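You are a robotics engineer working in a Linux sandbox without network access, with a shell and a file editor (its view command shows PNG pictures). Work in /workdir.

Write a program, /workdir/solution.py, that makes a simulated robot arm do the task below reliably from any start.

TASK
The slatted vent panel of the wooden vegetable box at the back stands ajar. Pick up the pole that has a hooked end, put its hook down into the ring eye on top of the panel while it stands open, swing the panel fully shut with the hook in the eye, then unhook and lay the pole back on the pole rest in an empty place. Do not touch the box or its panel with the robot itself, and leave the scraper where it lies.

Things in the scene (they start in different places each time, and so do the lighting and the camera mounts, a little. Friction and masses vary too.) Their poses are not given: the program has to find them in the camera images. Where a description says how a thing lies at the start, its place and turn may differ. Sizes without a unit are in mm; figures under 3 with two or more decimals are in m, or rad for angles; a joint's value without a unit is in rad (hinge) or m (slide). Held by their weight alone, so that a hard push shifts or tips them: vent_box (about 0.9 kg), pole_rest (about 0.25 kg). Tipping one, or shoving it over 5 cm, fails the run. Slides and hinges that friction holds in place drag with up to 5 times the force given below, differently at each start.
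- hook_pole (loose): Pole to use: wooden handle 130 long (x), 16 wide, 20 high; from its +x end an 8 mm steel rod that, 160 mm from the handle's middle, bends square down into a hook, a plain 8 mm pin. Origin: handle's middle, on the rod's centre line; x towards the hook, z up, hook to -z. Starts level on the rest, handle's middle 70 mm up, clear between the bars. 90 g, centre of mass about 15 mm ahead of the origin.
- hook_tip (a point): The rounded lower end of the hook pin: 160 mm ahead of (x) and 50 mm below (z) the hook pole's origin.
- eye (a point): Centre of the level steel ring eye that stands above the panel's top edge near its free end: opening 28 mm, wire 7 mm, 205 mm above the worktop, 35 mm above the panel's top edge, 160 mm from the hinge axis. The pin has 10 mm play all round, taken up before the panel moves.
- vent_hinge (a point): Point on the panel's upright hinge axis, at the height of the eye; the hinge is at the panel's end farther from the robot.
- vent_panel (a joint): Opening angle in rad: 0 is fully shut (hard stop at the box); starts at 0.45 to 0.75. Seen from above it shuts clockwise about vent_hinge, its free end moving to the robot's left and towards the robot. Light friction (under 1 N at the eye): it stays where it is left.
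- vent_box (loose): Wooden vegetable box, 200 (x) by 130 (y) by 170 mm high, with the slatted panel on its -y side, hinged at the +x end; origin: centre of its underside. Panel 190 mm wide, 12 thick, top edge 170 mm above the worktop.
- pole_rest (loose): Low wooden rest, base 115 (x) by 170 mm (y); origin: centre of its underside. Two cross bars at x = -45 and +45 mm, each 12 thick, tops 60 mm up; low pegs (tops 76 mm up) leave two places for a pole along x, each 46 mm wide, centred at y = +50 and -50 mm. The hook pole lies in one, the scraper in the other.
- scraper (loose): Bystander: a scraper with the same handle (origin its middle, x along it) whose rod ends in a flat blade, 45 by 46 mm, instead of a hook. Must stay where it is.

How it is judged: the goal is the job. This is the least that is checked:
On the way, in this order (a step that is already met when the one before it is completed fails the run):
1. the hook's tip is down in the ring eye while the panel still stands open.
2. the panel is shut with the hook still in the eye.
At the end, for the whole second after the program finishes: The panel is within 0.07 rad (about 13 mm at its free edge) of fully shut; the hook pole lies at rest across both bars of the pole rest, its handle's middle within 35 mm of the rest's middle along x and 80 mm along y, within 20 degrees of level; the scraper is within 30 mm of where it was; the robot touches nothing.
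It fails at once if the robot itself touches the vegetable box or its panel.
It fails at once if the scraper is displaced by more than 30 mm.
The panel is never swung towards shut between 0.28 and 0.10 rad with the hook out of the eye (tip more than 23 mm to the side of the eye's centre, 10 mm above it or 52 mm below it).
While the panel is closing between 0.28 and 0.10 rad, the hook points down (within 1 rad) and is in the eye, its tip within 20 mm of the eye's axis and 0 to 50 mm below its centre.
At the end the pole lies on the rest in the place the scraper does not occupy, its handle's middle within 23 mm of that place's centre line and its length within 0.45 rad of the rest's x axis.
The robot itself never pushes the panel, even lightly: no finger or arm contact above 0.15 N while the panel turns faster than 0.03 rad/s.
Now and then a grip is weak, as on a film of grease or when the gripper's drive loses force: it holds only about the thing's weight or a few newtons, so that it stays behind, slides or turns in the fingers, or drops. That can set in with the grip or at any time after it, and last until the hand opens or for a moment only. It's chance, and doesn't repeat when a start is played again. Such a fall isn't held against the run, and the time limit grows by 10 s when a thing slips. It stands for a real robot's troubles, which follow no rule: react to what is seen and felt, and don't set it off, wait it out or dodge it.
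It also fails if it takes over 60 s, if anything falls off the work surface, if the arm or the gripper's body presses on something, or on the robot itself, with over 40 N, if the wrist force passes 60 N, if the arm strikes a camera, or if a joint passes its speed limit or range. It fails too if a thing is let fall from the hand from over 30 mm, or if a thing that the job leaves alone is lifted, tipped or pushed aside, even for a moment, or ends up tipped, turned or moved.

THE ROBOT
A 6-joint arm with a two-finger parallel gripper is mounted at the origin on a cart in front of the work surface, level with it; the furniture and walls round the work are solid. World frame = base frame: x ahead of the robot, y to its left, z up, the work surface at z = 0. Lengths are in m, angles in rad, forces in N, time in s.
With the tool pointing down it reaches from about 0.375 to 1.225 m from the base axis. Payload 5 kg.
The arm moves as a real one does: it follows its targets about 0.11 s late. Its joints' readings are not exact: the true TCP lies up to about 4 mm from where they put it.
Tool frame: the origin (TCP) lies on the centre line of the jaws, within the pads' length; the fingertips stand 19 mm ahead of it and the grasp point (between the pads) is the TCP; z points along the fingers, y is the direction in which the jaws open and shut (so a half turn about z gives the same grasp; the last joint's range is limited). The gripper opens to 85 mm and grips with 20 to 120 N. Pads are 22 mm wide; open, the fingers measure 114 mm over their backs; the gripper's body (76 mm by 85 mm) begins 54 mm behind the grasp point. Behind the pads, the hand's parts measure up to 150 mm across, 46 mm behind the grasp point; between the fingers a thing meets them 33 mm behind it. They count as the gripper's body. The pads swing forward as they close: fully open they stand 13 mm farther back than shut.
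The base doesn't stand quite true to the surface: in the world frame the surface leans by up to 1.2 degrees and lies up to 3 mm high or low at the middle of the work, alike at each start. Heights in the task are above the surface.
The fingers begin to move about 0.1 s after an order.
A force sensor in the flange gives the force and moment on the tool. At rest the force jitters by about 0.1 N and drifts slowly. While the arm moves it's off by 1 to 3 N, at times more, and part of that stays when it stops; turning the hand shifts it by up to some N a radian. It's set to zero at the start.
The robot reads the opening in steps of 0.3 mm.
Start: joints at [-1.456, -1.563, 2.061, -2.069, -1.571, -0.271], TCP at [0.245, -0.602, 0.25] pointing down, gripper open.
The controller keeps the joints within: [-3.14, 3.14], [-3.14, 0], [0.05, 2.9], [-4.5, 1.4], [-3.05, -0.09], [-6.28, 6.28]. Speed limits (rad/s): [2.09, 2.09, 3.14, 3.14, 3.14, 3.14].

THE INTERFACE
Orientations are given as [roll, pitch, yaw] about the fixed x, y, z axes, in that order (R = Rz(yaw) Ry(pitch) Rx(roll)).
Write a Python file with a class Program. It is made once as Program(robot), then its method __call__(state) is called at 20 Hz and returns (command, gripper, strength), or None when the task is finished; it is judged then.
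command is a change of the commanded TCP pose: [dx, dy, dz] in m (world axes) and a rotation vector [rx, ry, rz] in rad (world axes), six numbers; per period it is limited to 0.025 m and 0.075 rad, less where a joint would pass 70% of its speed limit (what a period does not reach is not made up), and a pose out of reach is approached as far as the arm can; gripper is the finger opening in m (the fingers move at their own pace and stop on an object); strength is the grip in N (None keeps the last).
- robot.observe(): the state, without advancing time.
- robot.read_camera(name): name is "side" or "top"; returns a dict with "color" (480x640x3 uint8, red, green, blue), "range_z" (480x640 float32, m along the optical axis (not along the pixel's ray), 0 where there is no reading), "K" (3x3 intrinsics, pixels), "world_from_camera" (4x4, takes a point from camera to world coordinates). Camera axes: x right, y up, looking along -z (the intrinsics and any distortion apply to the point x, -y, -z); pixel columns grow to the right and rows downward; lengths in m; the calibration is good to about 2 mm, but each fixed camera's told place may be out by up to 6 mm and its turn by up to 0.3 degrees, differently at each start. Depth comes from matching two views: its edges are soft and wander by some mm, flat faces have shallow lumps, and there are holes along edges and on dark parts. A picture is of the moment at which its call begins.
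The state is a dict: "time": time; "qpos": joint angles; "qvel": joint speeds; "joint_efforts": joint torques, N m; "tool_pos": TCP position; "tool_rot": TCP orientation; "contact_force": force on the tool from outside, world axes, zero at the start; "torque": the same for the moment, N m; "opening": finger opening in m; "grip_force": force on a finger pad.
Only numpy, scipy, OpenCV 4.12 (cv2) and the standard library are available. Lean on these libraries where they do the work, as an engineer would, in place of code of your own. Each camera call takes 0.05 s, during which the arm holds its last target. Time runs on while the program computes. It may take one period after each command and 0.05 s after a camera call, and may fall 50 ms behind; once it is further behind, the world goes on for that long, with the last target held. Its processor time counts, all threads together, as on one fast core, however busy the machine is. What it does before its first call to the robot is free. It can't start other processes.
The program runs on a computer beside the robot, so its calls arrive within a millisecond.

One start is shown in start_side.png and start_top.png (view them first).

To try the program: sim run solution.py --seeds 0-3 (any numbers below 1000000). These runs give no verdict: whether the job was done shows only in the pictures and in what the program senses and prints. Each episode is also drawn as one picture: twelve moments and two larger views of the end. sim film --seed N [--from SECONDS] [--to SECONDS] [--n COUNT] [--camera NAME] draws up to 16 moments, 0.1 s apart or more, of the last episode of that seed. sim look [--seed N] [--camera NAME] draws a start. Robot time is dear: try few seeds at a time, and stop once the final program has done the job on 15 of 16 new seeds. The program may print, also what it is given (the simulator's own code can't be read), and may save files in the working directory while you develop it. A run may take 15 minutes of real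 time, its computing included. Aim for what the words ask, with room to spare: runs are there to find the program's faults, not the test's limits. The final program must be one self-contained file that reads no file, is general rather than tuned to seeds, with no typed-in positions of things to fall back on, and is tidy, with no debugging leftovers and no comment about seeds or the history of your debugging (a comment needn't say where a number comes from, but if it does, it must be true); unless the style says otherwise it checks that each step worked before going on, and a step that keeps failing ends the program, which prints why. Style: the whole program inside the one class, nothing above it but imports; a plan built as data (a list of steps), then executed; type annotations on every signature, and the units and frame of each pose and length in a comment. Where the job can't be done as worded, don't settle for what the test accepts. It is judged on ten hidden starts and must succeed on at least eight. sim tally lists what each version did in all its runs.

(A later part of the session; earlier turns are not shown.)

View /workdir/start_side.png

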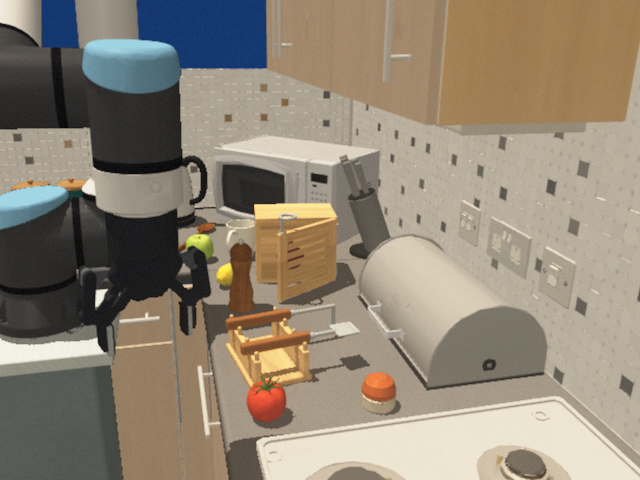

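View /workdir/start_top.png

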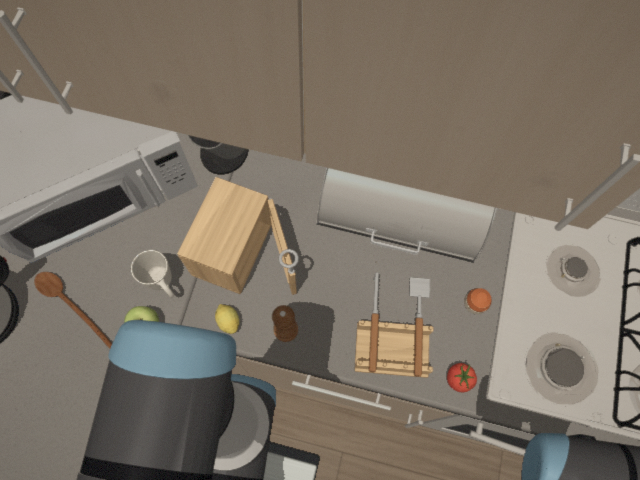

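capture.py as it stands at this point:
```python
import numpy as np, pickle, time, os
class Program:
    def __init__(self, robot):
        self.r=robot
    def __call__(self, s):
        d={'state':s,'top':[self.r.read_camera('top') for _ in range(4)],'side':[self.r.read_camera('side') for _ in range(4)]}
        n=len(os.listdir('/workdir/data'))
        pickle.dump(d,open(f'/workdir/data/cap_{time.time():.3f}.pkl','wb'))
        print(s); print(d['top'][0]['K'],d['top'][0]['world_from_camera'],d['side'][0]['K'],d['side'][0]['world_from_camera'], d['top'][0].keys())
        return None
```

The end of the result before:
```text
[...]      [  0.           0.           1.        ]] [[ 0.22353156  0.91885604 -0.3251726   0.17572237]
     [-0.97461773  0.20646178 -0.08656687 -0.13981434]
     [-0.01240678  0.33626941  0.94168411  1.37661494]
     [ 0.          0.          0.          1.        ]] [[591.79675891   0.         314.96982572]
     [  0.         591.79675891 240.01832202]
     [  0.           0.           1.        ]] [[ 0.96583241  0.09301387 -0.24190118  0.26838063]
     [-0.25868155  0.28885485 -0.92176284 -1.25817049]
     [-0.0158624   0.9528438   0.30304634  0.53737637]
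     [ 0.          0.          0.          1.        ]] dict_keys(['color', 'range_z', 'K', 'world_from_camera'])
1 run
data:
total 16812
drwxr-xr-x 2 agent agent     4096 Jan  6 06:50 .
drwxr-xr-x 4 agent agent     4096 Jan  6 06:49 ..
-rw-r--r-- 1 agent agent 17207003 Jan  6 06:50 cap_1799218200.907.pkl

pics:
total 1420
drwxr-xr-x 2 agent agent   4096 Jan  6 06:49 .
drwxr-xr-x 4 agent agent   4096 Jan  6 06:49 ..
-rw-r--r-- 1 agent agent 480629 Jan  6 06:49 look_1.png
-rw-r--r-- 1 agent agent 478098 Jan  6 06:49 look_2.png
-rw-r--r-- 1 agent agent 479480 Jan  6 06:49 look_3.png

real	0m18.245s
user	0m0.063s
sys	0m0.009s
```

```bash
cd /workdir; sed -i '/print(s)/d' capture.py; for s in 1 2 3 4 5 6 7; do sim run capture.py --seeds $s-$s | head -1; done; cd data; i=0; for f in $(ls cap_*|sort); do mv $f s$i.pkl; i=$((i+1)); done; ls
cd ..; cat > util.py <<'E'
import numpy as np, pickle, cv2
def load(i): return pickle.load(open(f'/workdir/data/s{i}.pkl','rb'))
def cloud(f,z=None):
    z=f['range_z'] if z is None else z; K=f['K']; T=f['world_from_camera']
    v,u=np.mgrid[:480,:640]
    p=np.stack([(u-K[0,2])/K[0,0]*z,-(v-K[1,2])/K[1,1]*z,-z],-1)
    return p@T[:3,:3].T+T[:3,3]
def proj(f,P):
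    T=f['world_from_camera'];K=f['K'];q=(np.asarray(P)-T[:3,3])@T[:3,:3]
    return np.stack([K[0,2]+K[0,0]*q[...,0]/-q[...,2],K[1,2]+K[1,1]*q[...,1]/q[...,2]],-1)
E
cat > v1.py <<'E'
from util import *
d=load(0)
rows=[]
for c,(x0,x1,y0,y1) in (('top',(160,480,150,400)),('side',(140,460,150,400))):
    f=d[c][0]; P=cloud(f)
    h=cv2.applyColorMap(np.clip((P[...,2]+.02)/.25*255,0,255).astype(np.uint8),cv2.COLORMAP_TURBO); h[f['range_z']==0]=0
    rows.append(np.hstack([cv2.resize(a[y0:y1,x0:x1],None,fx=3,fy=3,interpolation=cv2.INTER_NEAREST) for a in (f['color'][...,::-1],h)]))
    Z=np.array([g['range_z'] for g in d[c]]); ok=(Z>0).all(0)
    print(c,np.median(Z.std(0)[ok]), np.array([g['color'] for g in d[c]]).astype(float).std(0).mean())
cv2.imwrite('pics/a.png',np.vstack(rows))
E
python3 v1.py
```

View /workdir/pics/a.png

```text
seed 1: ran (1.7 s)
seed 2: ran (1.7 s)
seed 3: ran (1.7 s)
seed 4: ran (1.7 s)
seed 5: ran (1.7 s)
seed 6: ran (1.7 s)
seed 7: ran (1.7 s)
s0.pkl
s1.pkl
s2.pkl
s3.pkl
s4.pkl
s5.pkl
s6.pkl
s7.pkl
top 0.0022769165 1.185836604314424
side 0.0023866799 1.4942572771641753
```

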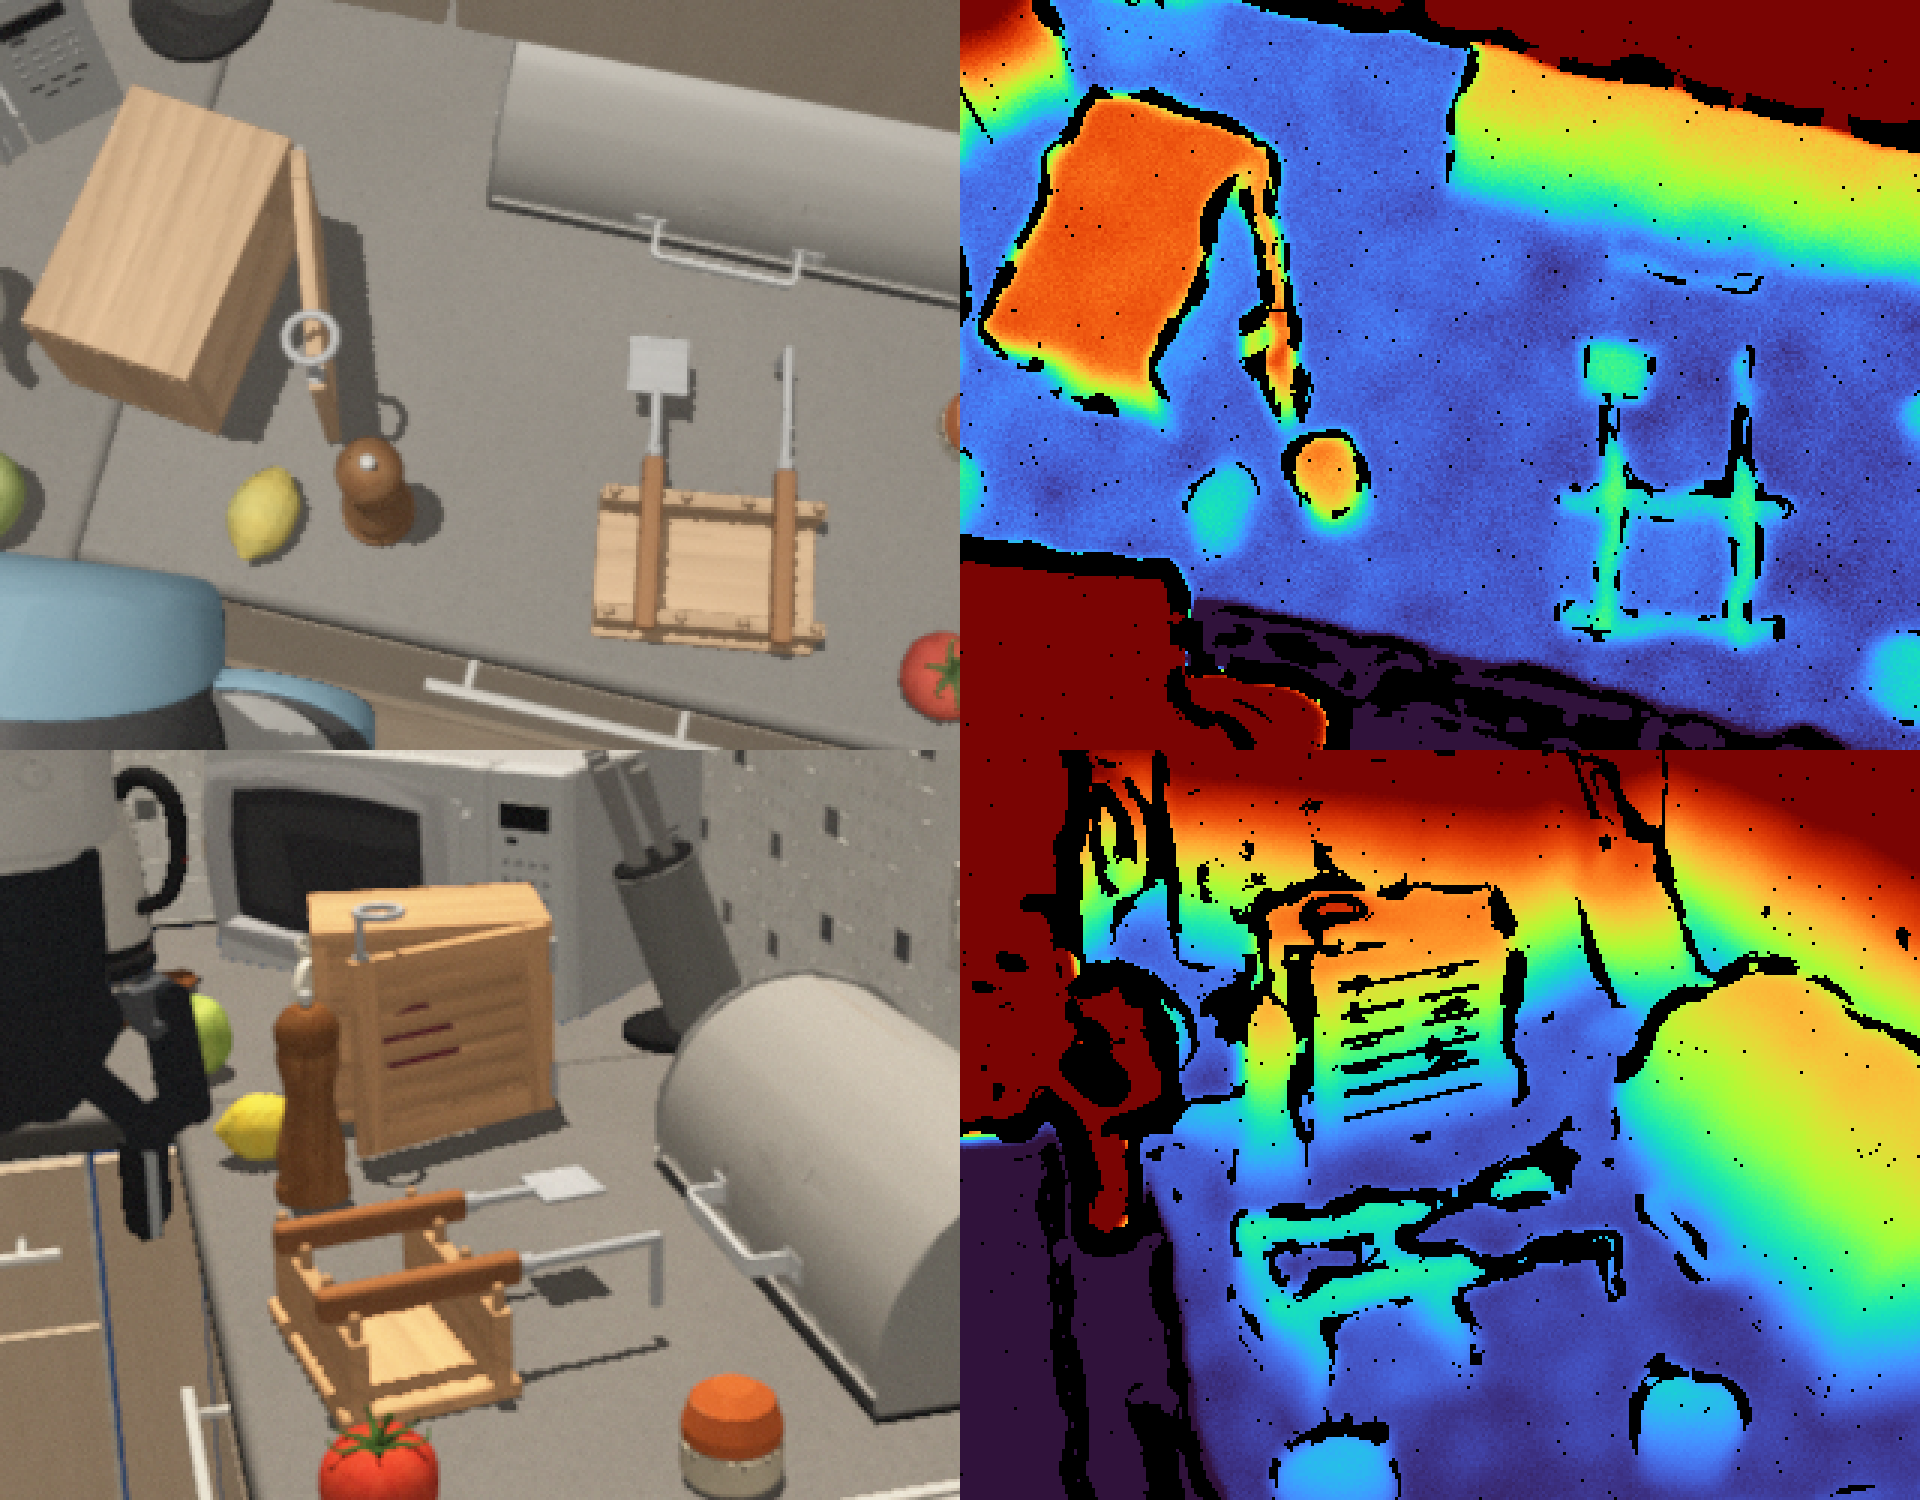

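```bash
cd /workdir; cat > v2.py <<'E'
from util import *
def ortho(f,img,z,x0=.35,x1=1.0,y0=-.5,y1=.35,r=.00175):
    X,Y=np.meshgrid(np.arange(x1,x0,-r),np.arange(y1,y0,-r),indexing='ij')
    uv=proj(f,np.stack([X,Y,X*0+z],-1)).astype(np.float32)
    return cv2.remap(img,uv[...,0],uv[...,1],cv2.INTER_CUBIC)
o=[]
for i in range(8):
    d=load(i); f=d['top'][0]
    a=ortho(f,f['color'][...,::-1].copy(),.08)
    o.append(a)
    for c in ('top','side'):
        f=d[c][0];P=cloud(f,np.median([g['range_z'] for g in d[c]],0)); m=(abs(P[...,2])<.02)&(P[...,0]>.45)&(P[...,0]<.9)&(abs(P[...,1]+.05)<.35)
        p=P[m]
        for k in range(5):
            co=np.linalg.lstsq(np.c_[p[:,0]-.65,p[:,1]+.05,np.ones(len(p))],p[:,2],rcond=None)[0]
            r=p[:,2]-np.c_[p[:,0]-.65,p[:,1]+.05,np.ones(len(p))]@co; p=p[abs(r)<2.5*r.std()]
        print(i,c,co.round(4),r.std().round(4),f['world_from_camera'][:3,3].round(3),f['K'][0].round(1))
cv2.imwrite('pics/a.png',np.vstack([np.hstack(o[:4]),np.hstack(o[4:])]))
o=[cv2.resize(load(i)['side'][0]['color'][160:400,190:400,::-1],None,fx=2.3,fy=2.3,interpolation=cv2.INTER_CUBIC) for i in range(8)]
cv2.imwrite('pics/b.png',np.vstack([np.hstack(o[:4]),np.hstack(o[4:])]))
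E
python3 v2.py
```

View /workdir/pics/a.png

View /workdir/pics/b.png

```text
0 top [0.0078 0.0195 0.0085] 0.0032 [ 0.176 -0.14   1.377] [587.    0.  314.6]
0 side [0.0154 0.0205 0.0028] 0.0034 [ 0.268 -1.258  0.537] [591.8   0.  315. ]
1 top [0.0102 0.0207 0.008 ] 0.0031 [ 0.176 -0.15   1.372] [587.    0.  314.6]
1 side [-0.0053  0.0198 -0.002 ] 0.0051 [ 0.286 -1.254  0.561] [591.8   0.  315. ]
2 top [0.0172 0.0181 0.0083] 0.0032 [ 0.162 -0.158  1.401] [587.    0.  314.6]
2 side [0.0159 0.0248 0.0035] 0.0026 [ 0.291 -1.259  0.556] [591.8   0.  315. ]
3 top [0.0112 0.0147 0.008 ] 0.0032 [ 0.177 -0.159  1.396] [587.    0.  314.6]
3 side [ 0.0077  0.0151 -0.0067] 0.0043 [ 0.268 -1.261  0.552] [591.8   0.  315. ]
4 top [ 0.0001  0.0198 -0.0002] 0.0037 [ 0.178 -0.152  1.369] [587.    0.  314.6]
4 side [-0.0128  0.0279  0.0015] 0.0041 [ 0.275 -1.252  0.561] [591.8   0.  315. ]
5 top [ 0.0132  0.0177 -0.0032] 0.0042 [ 0.152 -0.152  1.398] [587.    0.  314.6]
5 side [0.0124 0.0229 0.0047] 0.0035 [ 0.297 -1.264  0.547] [591.8   0.  315. ]
6 top [ 0.0093  0.017  -0.0005] 0.0041 [ 0.16  -0.171  1.399] [587.    0.  314.6]
6 side [ 0.0104  0.0168 -0.0025] 0.0036 [ 0.271 -1.264  0.562] [591.8   0.  315. ]
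7 top [0.0146 0.0186 0.0011] 0.0038 [ 0.177 -0.141  1.369] [587.    0.  314.6]
7 side [-0.015   0.0253  0.004 ] 0.0034 [ 0.27  -1.277  0.531] [591.8   0.  315. ]
```

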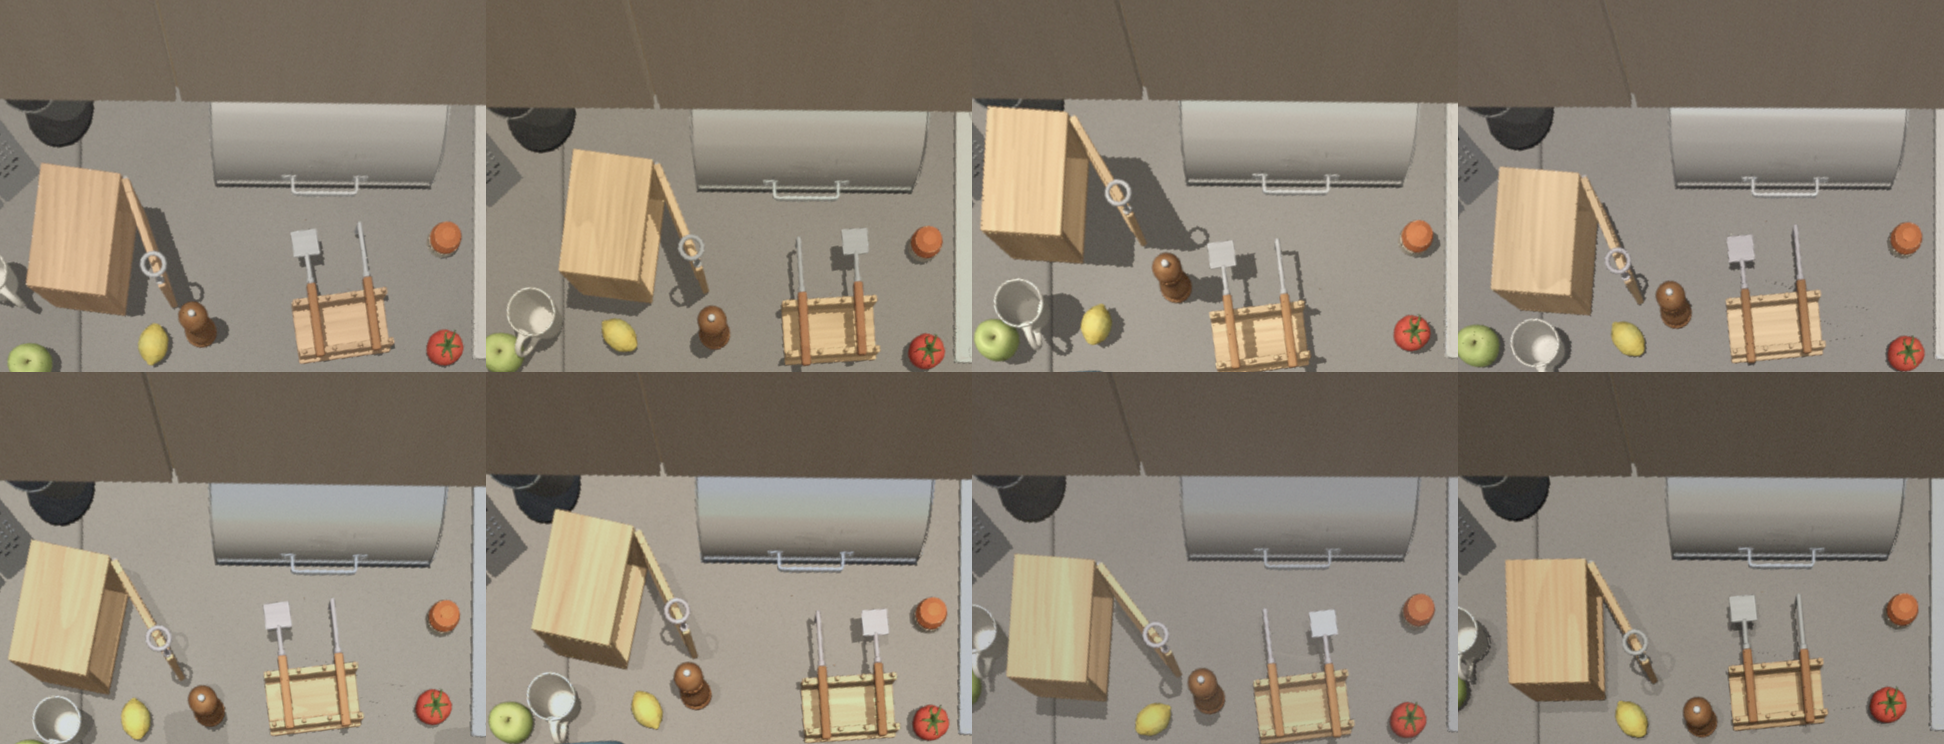

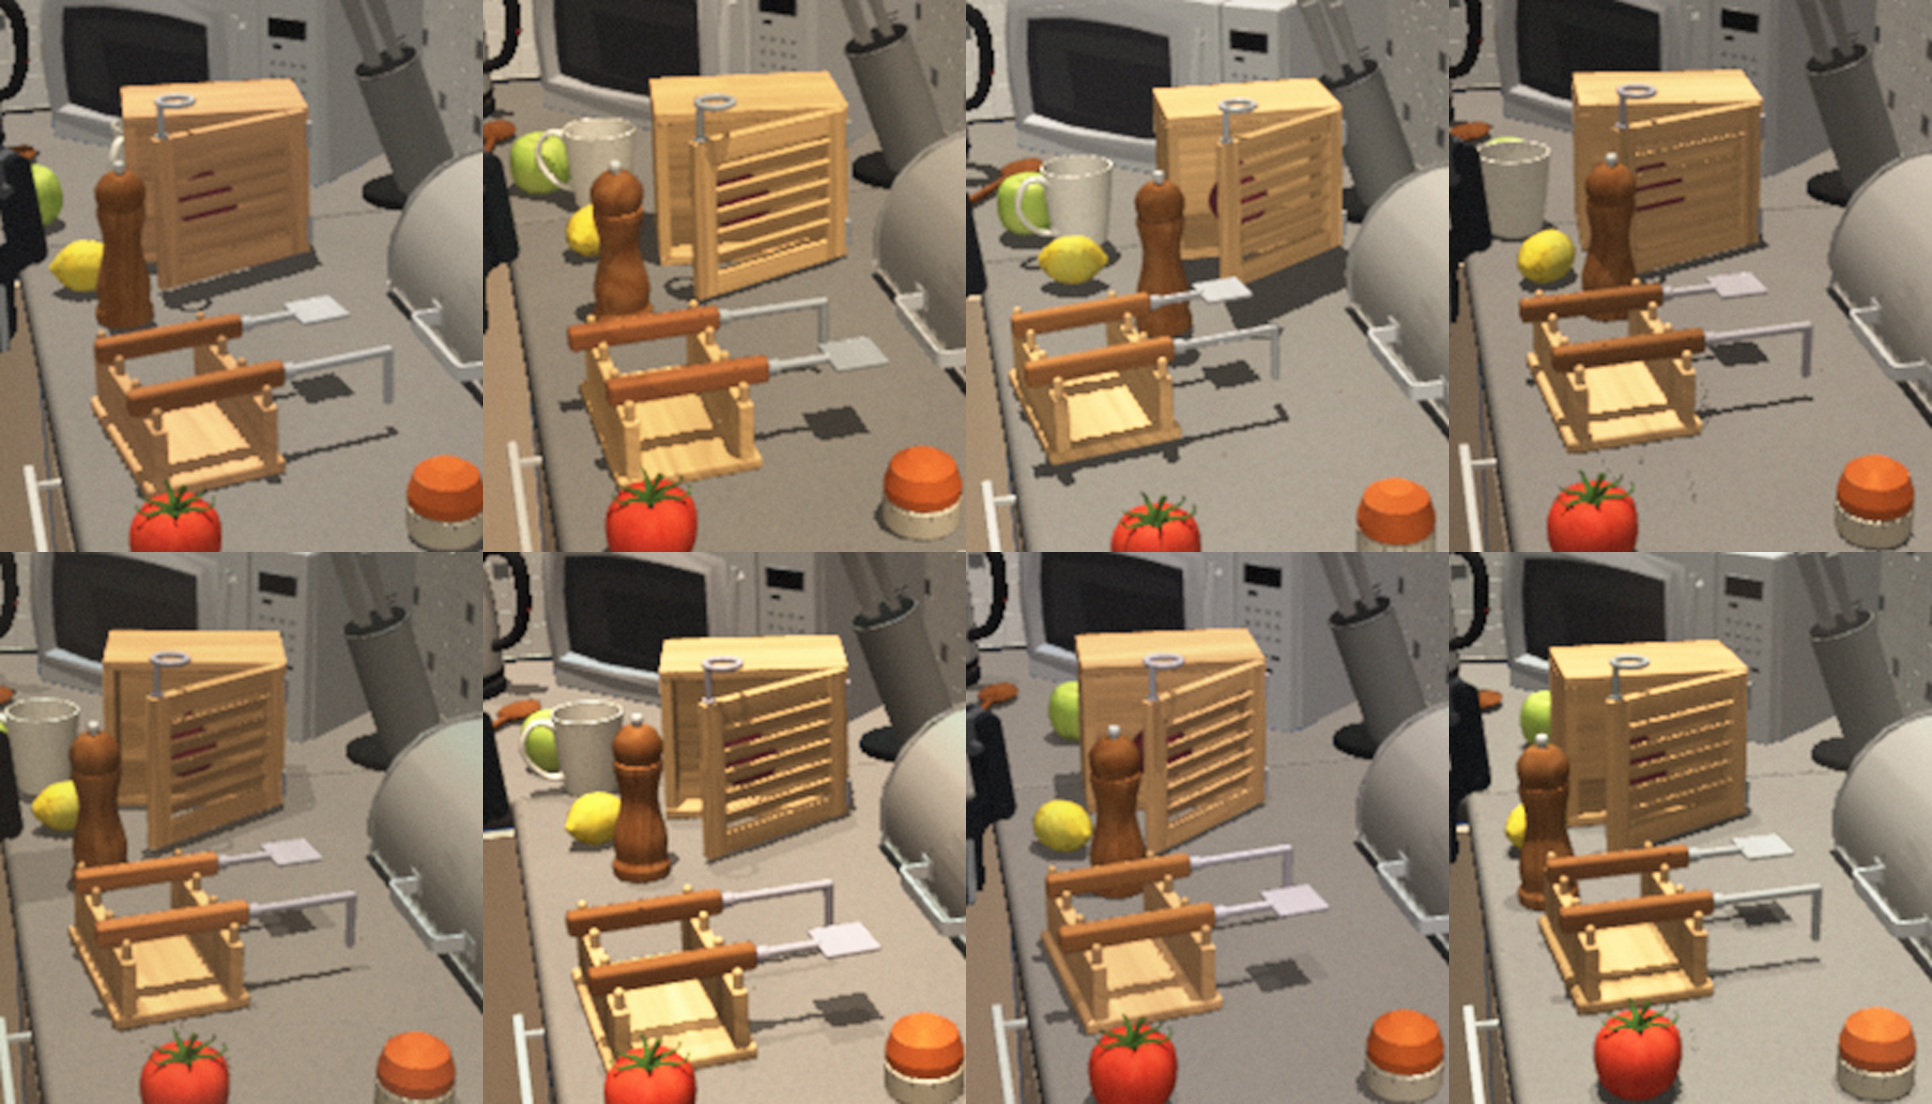

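```bash
cd /workdir; cat > v3.py <<'E'
from util import *
o=[]
for i in (0,1,2,4,5,6):
    d=load(i); f=d['top'][0]
    im=np.mean([g['color'] for g in d['top']],0)+4
    P=cloud(f); m=(abs(P[...,2])<.015)&(P[...,0]>.45)&(P[...,0]<.9)&(abs(P[...,1]+.05)<.35)
    w=np.median(im[m],0); print(w)
    L=np.log(im/w)
    a=L[...,0]-L[...,2]; b=L[...,0]-L[...,1]; c=L.mean(-1)
    ims=[im[...,::-1].clip(0,255).astype(np.uint8)]+[cv2.applyColorMap(np.clip(x*255,0,255).astype(np.uint8),cv2.COLORMAP_TURBO) for x in ((a+.1)/1.2,(b+.1)/.7,(c+.7)/1.4)]
    o.append(np.hstack([cv2.resize(x[165:390,160:470],None,fx=1.55,fy=1.55,interpolation=cv2.INTER_NEAREST) for x in ims]))
cv2.imwrite('pics/a.png',np.vstack(o))
d=load(0)
for c in ('top','side'):
    f=d[c][0];P=cloud(f)[f['range_z']>0]
    for z0 in np.arange(.3,1.0,.05):
        m=(P[:,2]>z0)&(P[:,2]<z0+.05)&(P[:,0]>.45)&(abs(P[:,1])<.45)
        if m.sum()>10: print(c,round(z0,2),np.percentile(P[m,0],[.5,5,50]).round(3))
f=d['top'][0];P=cloud(f)[f['range_z']>0]
for y in np.arange(-.5,.5,.1):
    m=(abs(P[:,1]-y)<.02)&(abs(P[:,2])<.02)&(P[:,0]>.2)
    if m.sum(): print(round(y,1),np.percentile(P[m,0],1))
E
python3 v3.py
```

View /workdir/pics/a.png

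```text
[153.75 147.75 138.25]
[152.   144.25 130.75]
[164.5  157.75 146.5 ]
[171.5  165.25 154.25]
[174.25 165.   152.  ]
[152.   146.   138.75]
top 0.3 [0.683 0.687 0.701]
top 0.35 [0.661 0.665 0.674]
top 0.4 [0.638 0.64  0.645]
top 0.45 [0.618 0.62  0.627]
top 0.5 [0.603 0.616 0.62 ]
top 0.55 [0.587 0.615 0.62 ]
top 0.6 [0.588 0.614 0.619]
top 0.65 [0.583 0.614 0.619]
top 0.7 [0.582 0.614 0.618]
top 0.75 [0.589 0.615 0.618]
top 0.8 [0.613 0.614 0.617]
top 0.85 [0.611 0.613 0.616]
top 0.9 [0.612 0.613 0.616]
side 0.3 [0.922 0.925 0.93 ]
side 0.35 [0.916 0.924 0.93 ]
side 0.4 [0.707 0.822 0.93 ]
side 0.45 [0.612 0.613 0.617]
side 0.5 [0.585 0.61  0.616]
side 0.55 [0.583 0.589 0.615]
side 0.6 [0.592 0.611 0.615]
side 0.65 [0.595 0.607 0.614]
-0.5 0.3470542412642459
-0.4 0.3529272120089155
-0.3 0.3467967449922157
-0.2 0.35035603396800286
-0.1 0.34777751169143317
-0.0 0.34948311497160234
0.1 0.3459458120176927
0.2 0.3593933234429207
0.3 0.4055596417617537
0.4 0.2033666001402005
```

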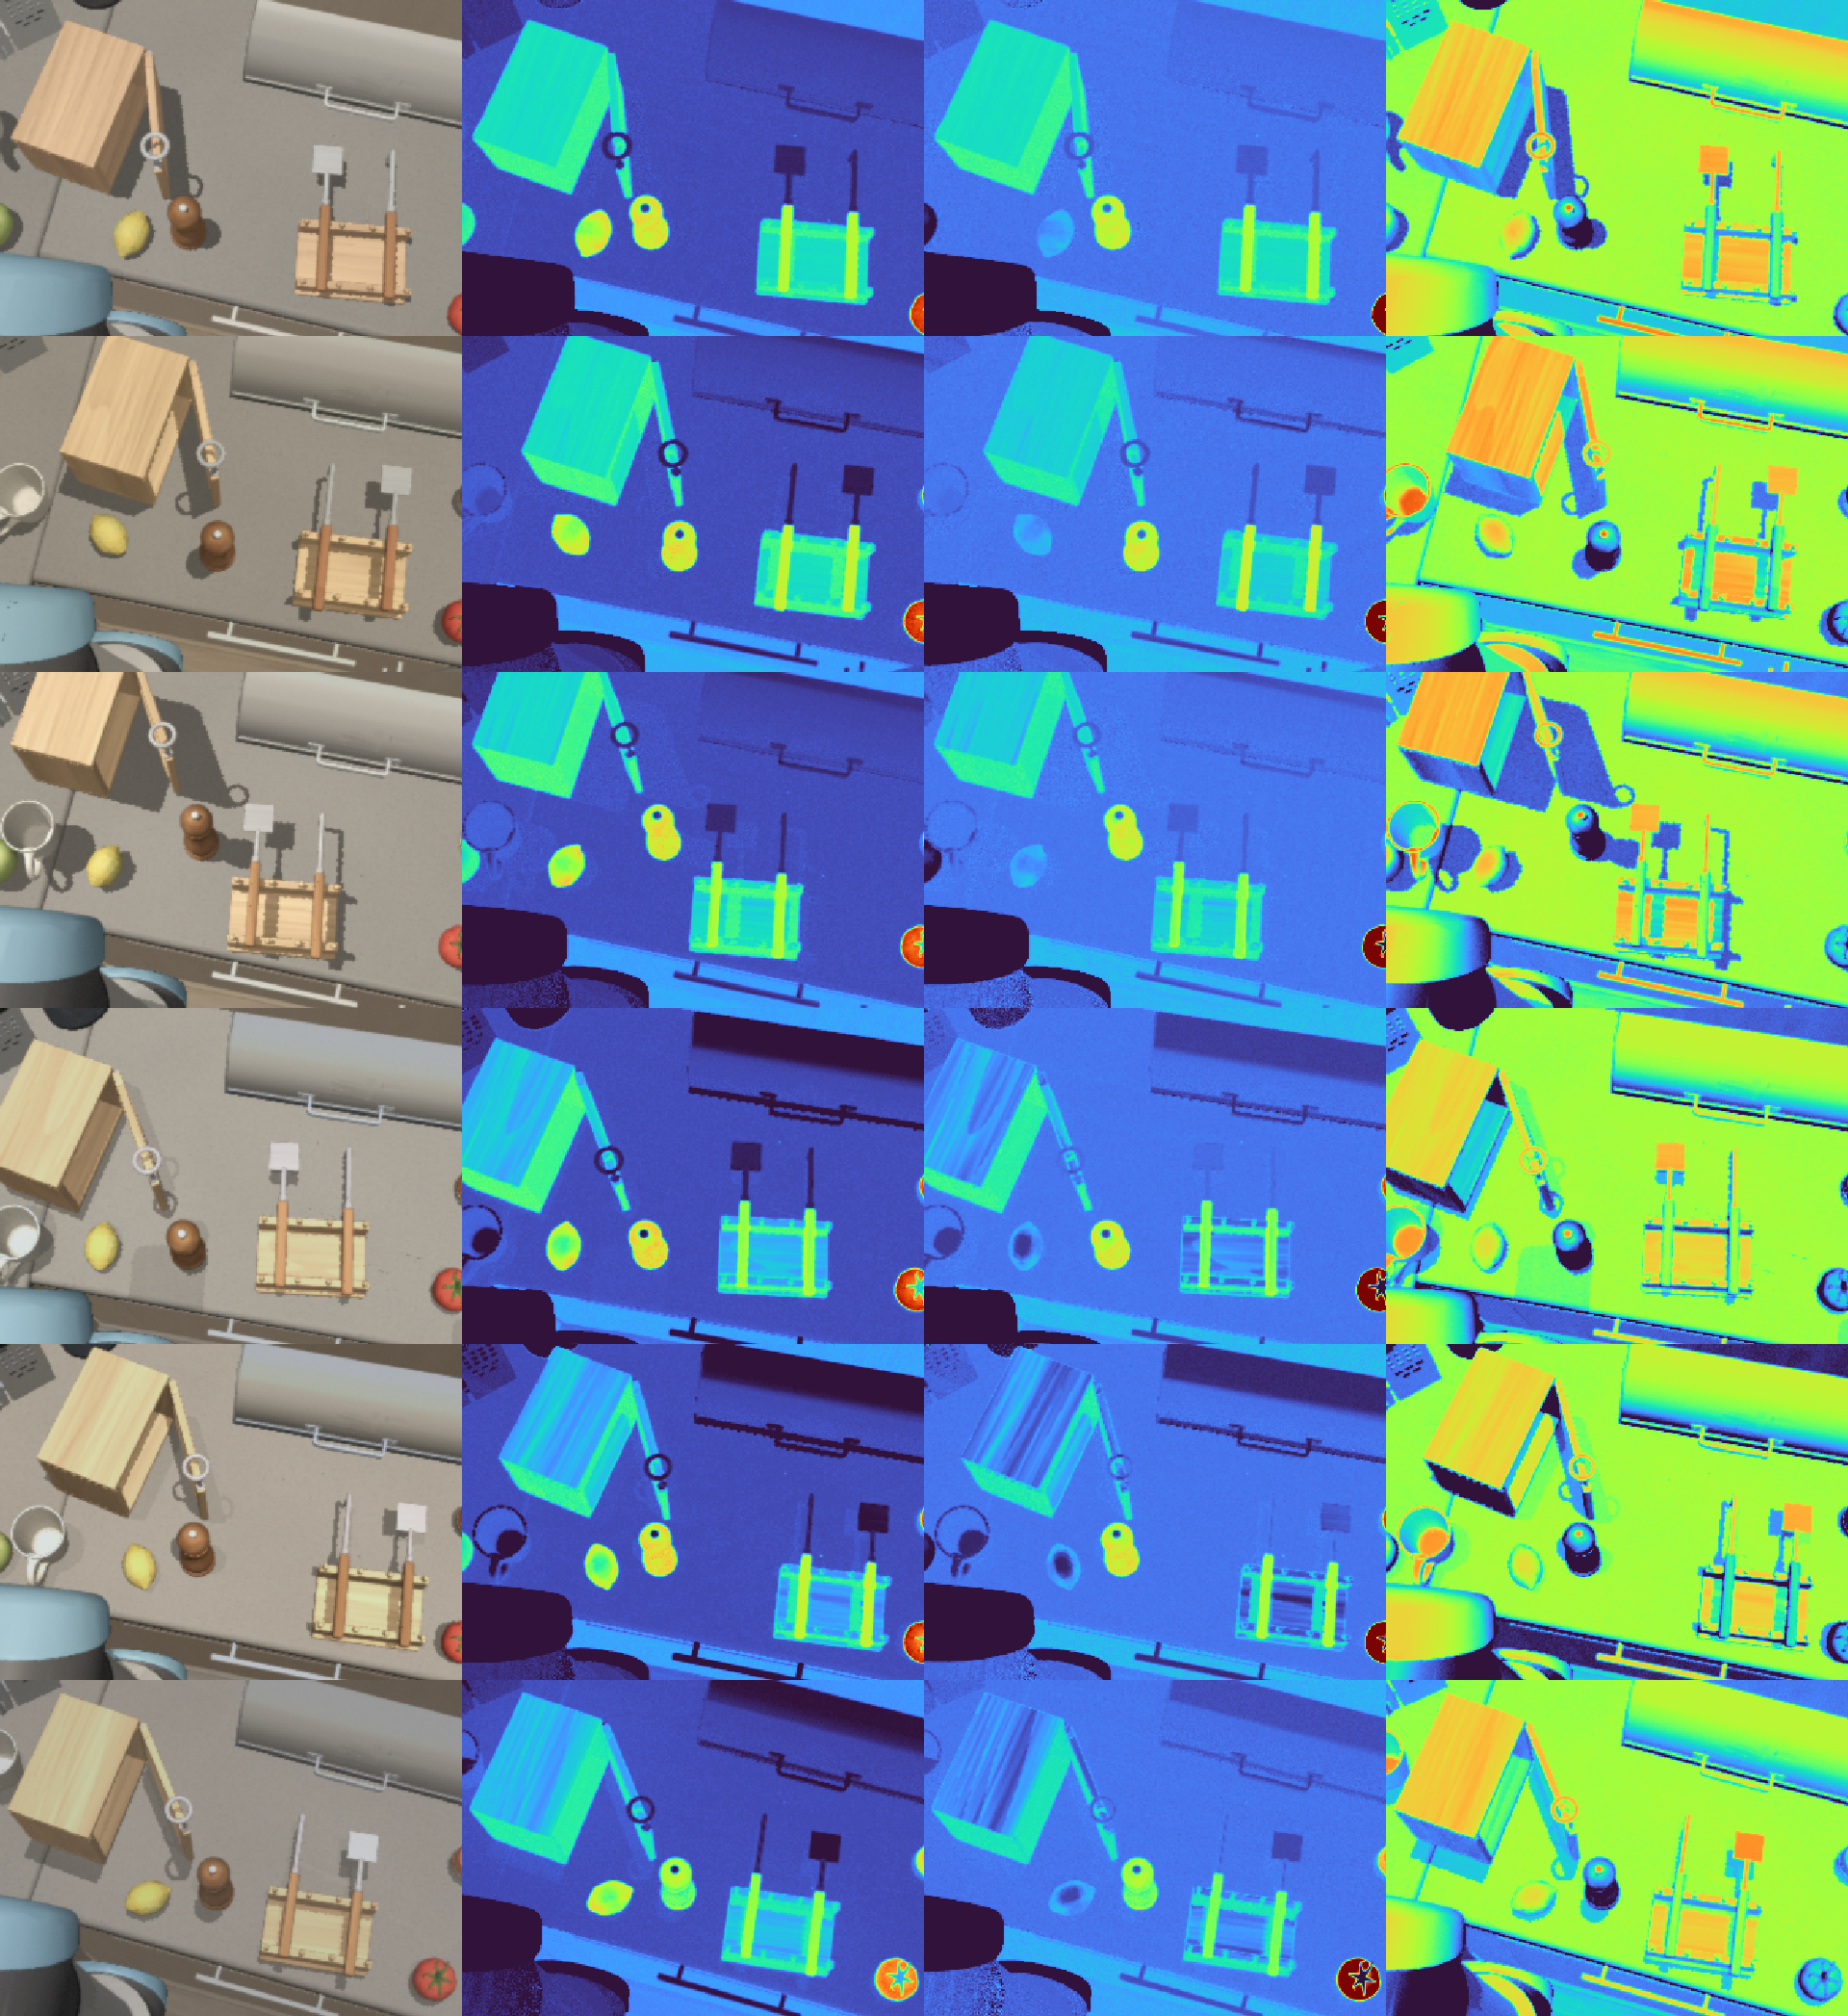

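```bash
cd /workdir; cat > proto.py <<'E'
from util import *
import itertools, time
from scipy.optimize import least_squares, differential_evolution, minimize
from scipy.spatial.transform import Rotation as Rot
def pose(p,yaw=0):
    T=np.eye(4);T[:3,:3]=Rot.from_euler('z',yaw).as_matrix();T[:3,3]=p;return T
def ap(T,p): return np.asarray(p)@T[:3,:3].T+T[:3,3]
def prj(P,p):
    q=np.asarray(p)@P[:,:3].T+P[:,3]; return q[...,:2]/q[...,2:]
def samp(im,uv):
    s=uv.shape[:-1];uv=uv.reshape(-1,s[-1],2).astype(np.float32)
    return cv2.remap(im,uv,None,cv2.INTER_LINEAR,borderMode=cv2.BORDER_REPLICATE).reshape(s)
def views(d):
    out={}
    for c in ('top','side'):
        f=d[c][0]; P=cloud(f); im=np.mean([g['color'] for g in d[c][:2]],0)+4
        m=(abs(P[...,2])<.03)&(f['range_z']>0)&(np.hypot(P[...,0],P[...,1])<.9)&(P[...,0]>0.1)
        p=P[m][::7]; mid=np.median(p,0)
        A=np.c_[p[:,:2]-mid[:2],np.ones(len(p))]
        co=least_squares(lambda x:A@x-p[:,2],np.zeros(3),loss='cauchy',f_scale=.003).x
        w=np.median(im[m][::7][abs(A@co-p[:,2])<.004],0)
        if c=='top':
            S=np.eye(4);S[:3,:3]=Rot.from_rotvec([co[1],-co[0],0]).as_matrix();S[:3,3]=np.r_[mid[:2],co[2]]-S[:3,:3]@np.r_[mid[:2],0]
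            print(co.round(4),mid.round(2),end=' ')
        L=np.log(im/w).astype(np.float32)
        T=np.linalg.inv(S)@f['world_from_camera']
        out[c]=dict(C=L[...,0]-L[...,2],G=L[...,0]-L[...,1],L=L.mean(-1),P=f['K']@np.diag([1,-1,-1])@np.linalg.inv(T)[:3],pts=ap(np.linalg.inv(S),P),im=im,T=T,ok=f['range_z']>0)
    return out
if __name__=='__main__':
  o=[];o2=[]
  for i in range(8):
    V=views(load(i)); v=V['top']
    m=(abs(v['pts'][...,2]-.17)<.012)&(v['C']>.1)&(v['C']<.55)
    m=cv2.morphologyEx(cv2.morphologyEx(m.astype(np.uint8),cv2.MORPH_CLOSE,np.ones((3,3))),cv2.MORPH_OPEN,np.ones((13,13)))
    n,lab,st,_=cv2.connectedComponentsWithStats(m);k=1+st[1:,4].argmax()
    p=v['pts'][(lab==k)&v['ok']]
    (cx,cy),(a,b),ang=cv2.minAreaRect(p[:,:2].astype(np.float32)); ang=np.radians(ang)+(np.pi/2 if a<b else 0); ang=(ang+np.pi/2)%np.pi-np.pi/2
    print(cx,cy,a,b,ang,np.median(p[:,2]))
    T=pose([cx,cy,0],ang)
    X,Y=np.meshgrid(np.arange(.13,-.13,-.0006),np.arange(.09,-.2,-.0006),indexing='ij')
    uv=prj(v['P'],ap(T,np.stack([X,Y,X*0+.17],-1))).astype(np.float32)
    im=cv2.remap(v['im'][...,::-1].clip(0,255).astype(np.uint8),uv,None,cv2.INTER_CUBIC)
    cv2.rectangle(im,(42,50),(258,383),(0,0,255))
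    o.append(im)
    o2.append(cv2.resize(cv2.applyColorMap(np.clip((V['side']['C'][140:400,160:400]+.2)/1.3*255,0,255).astype(np.uint8),cv2.COLORMAP_TURBO),None,fx=2,fy=2))
  cv2.imwrite('pics/a.png',np.vstack([np.hstack(o[:4]),np.hstack(o[4:])]))
  cv2.imwrite('pics/b.png',np.vstack([np.hstack(o2[:4]),np.hstack(o2[4:])]))
E
python3 proto.py
```

View /workdir/pics/a.png

View /workdir/pics/b.png

```text
[0.0099 0.0122 0.008 ] [ 0.46 -0.07  0.01] 0.5679718852043152 0.19701015949249268 0.12331640720367432 0.19714412093162537 -0.06966616358760103 0.16784198897613642
[0.0092 0.0158 0.0075] [ 0.47 -0.08  0.01] 0.5907481908798218 0.12040247023105621 0.12163601815700531 0.19442148506641388 -0.13500122829440553 0.16630106533175745
[0.0142 0.0156 0.0073] [ 0.47 -0.07  0.01] 0.6639295220375061 0.23060066998004913 0.1253444254398346 0.20617251098155975 -0.04633913612543328 0.16745968887067508
[0.0086 0.0085 0.0072] [ 0.47 -0.07  0.01] 0.5639738440513611 0.19203615188598633 0.1231858879327774 0.19998537003993988 -0.07084567763439686 0.16796244875381827
[ 0.0084  0.0129 -0.0003] [ 0.46 -0.07  0.  ] 0.5631359815597534 0.22425687313079834 0.11971668899059296 0.19826821982860565 -0.1608410814031176 0.16829018797364081
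[ 0.0091  0.0111 -0.0044] [ 0.47 -0.07 -0.  ] 0.60911625623703 0.1642666459083557 0.12533871829509735 0.19984087347984314 -0.16345630559357538 0.16687077321868846
[ 0.0119  0.0102 -0.0019] [ 0.47 -0.08 -0.  ] 0.5445312857627869 0.19208773970603943 0.12717066705226898 0.1943303793668747 -0.011719240376893758 0.17006863854942045
[ 0.0166  0.014  -0.001 ] [ 0.47 -0.05  0.  ] 0.5384816527366638 0.1738942563533783 0.1971805840730667 0.1264043152332306 0.06793817983668138 0.16760202057831391
```

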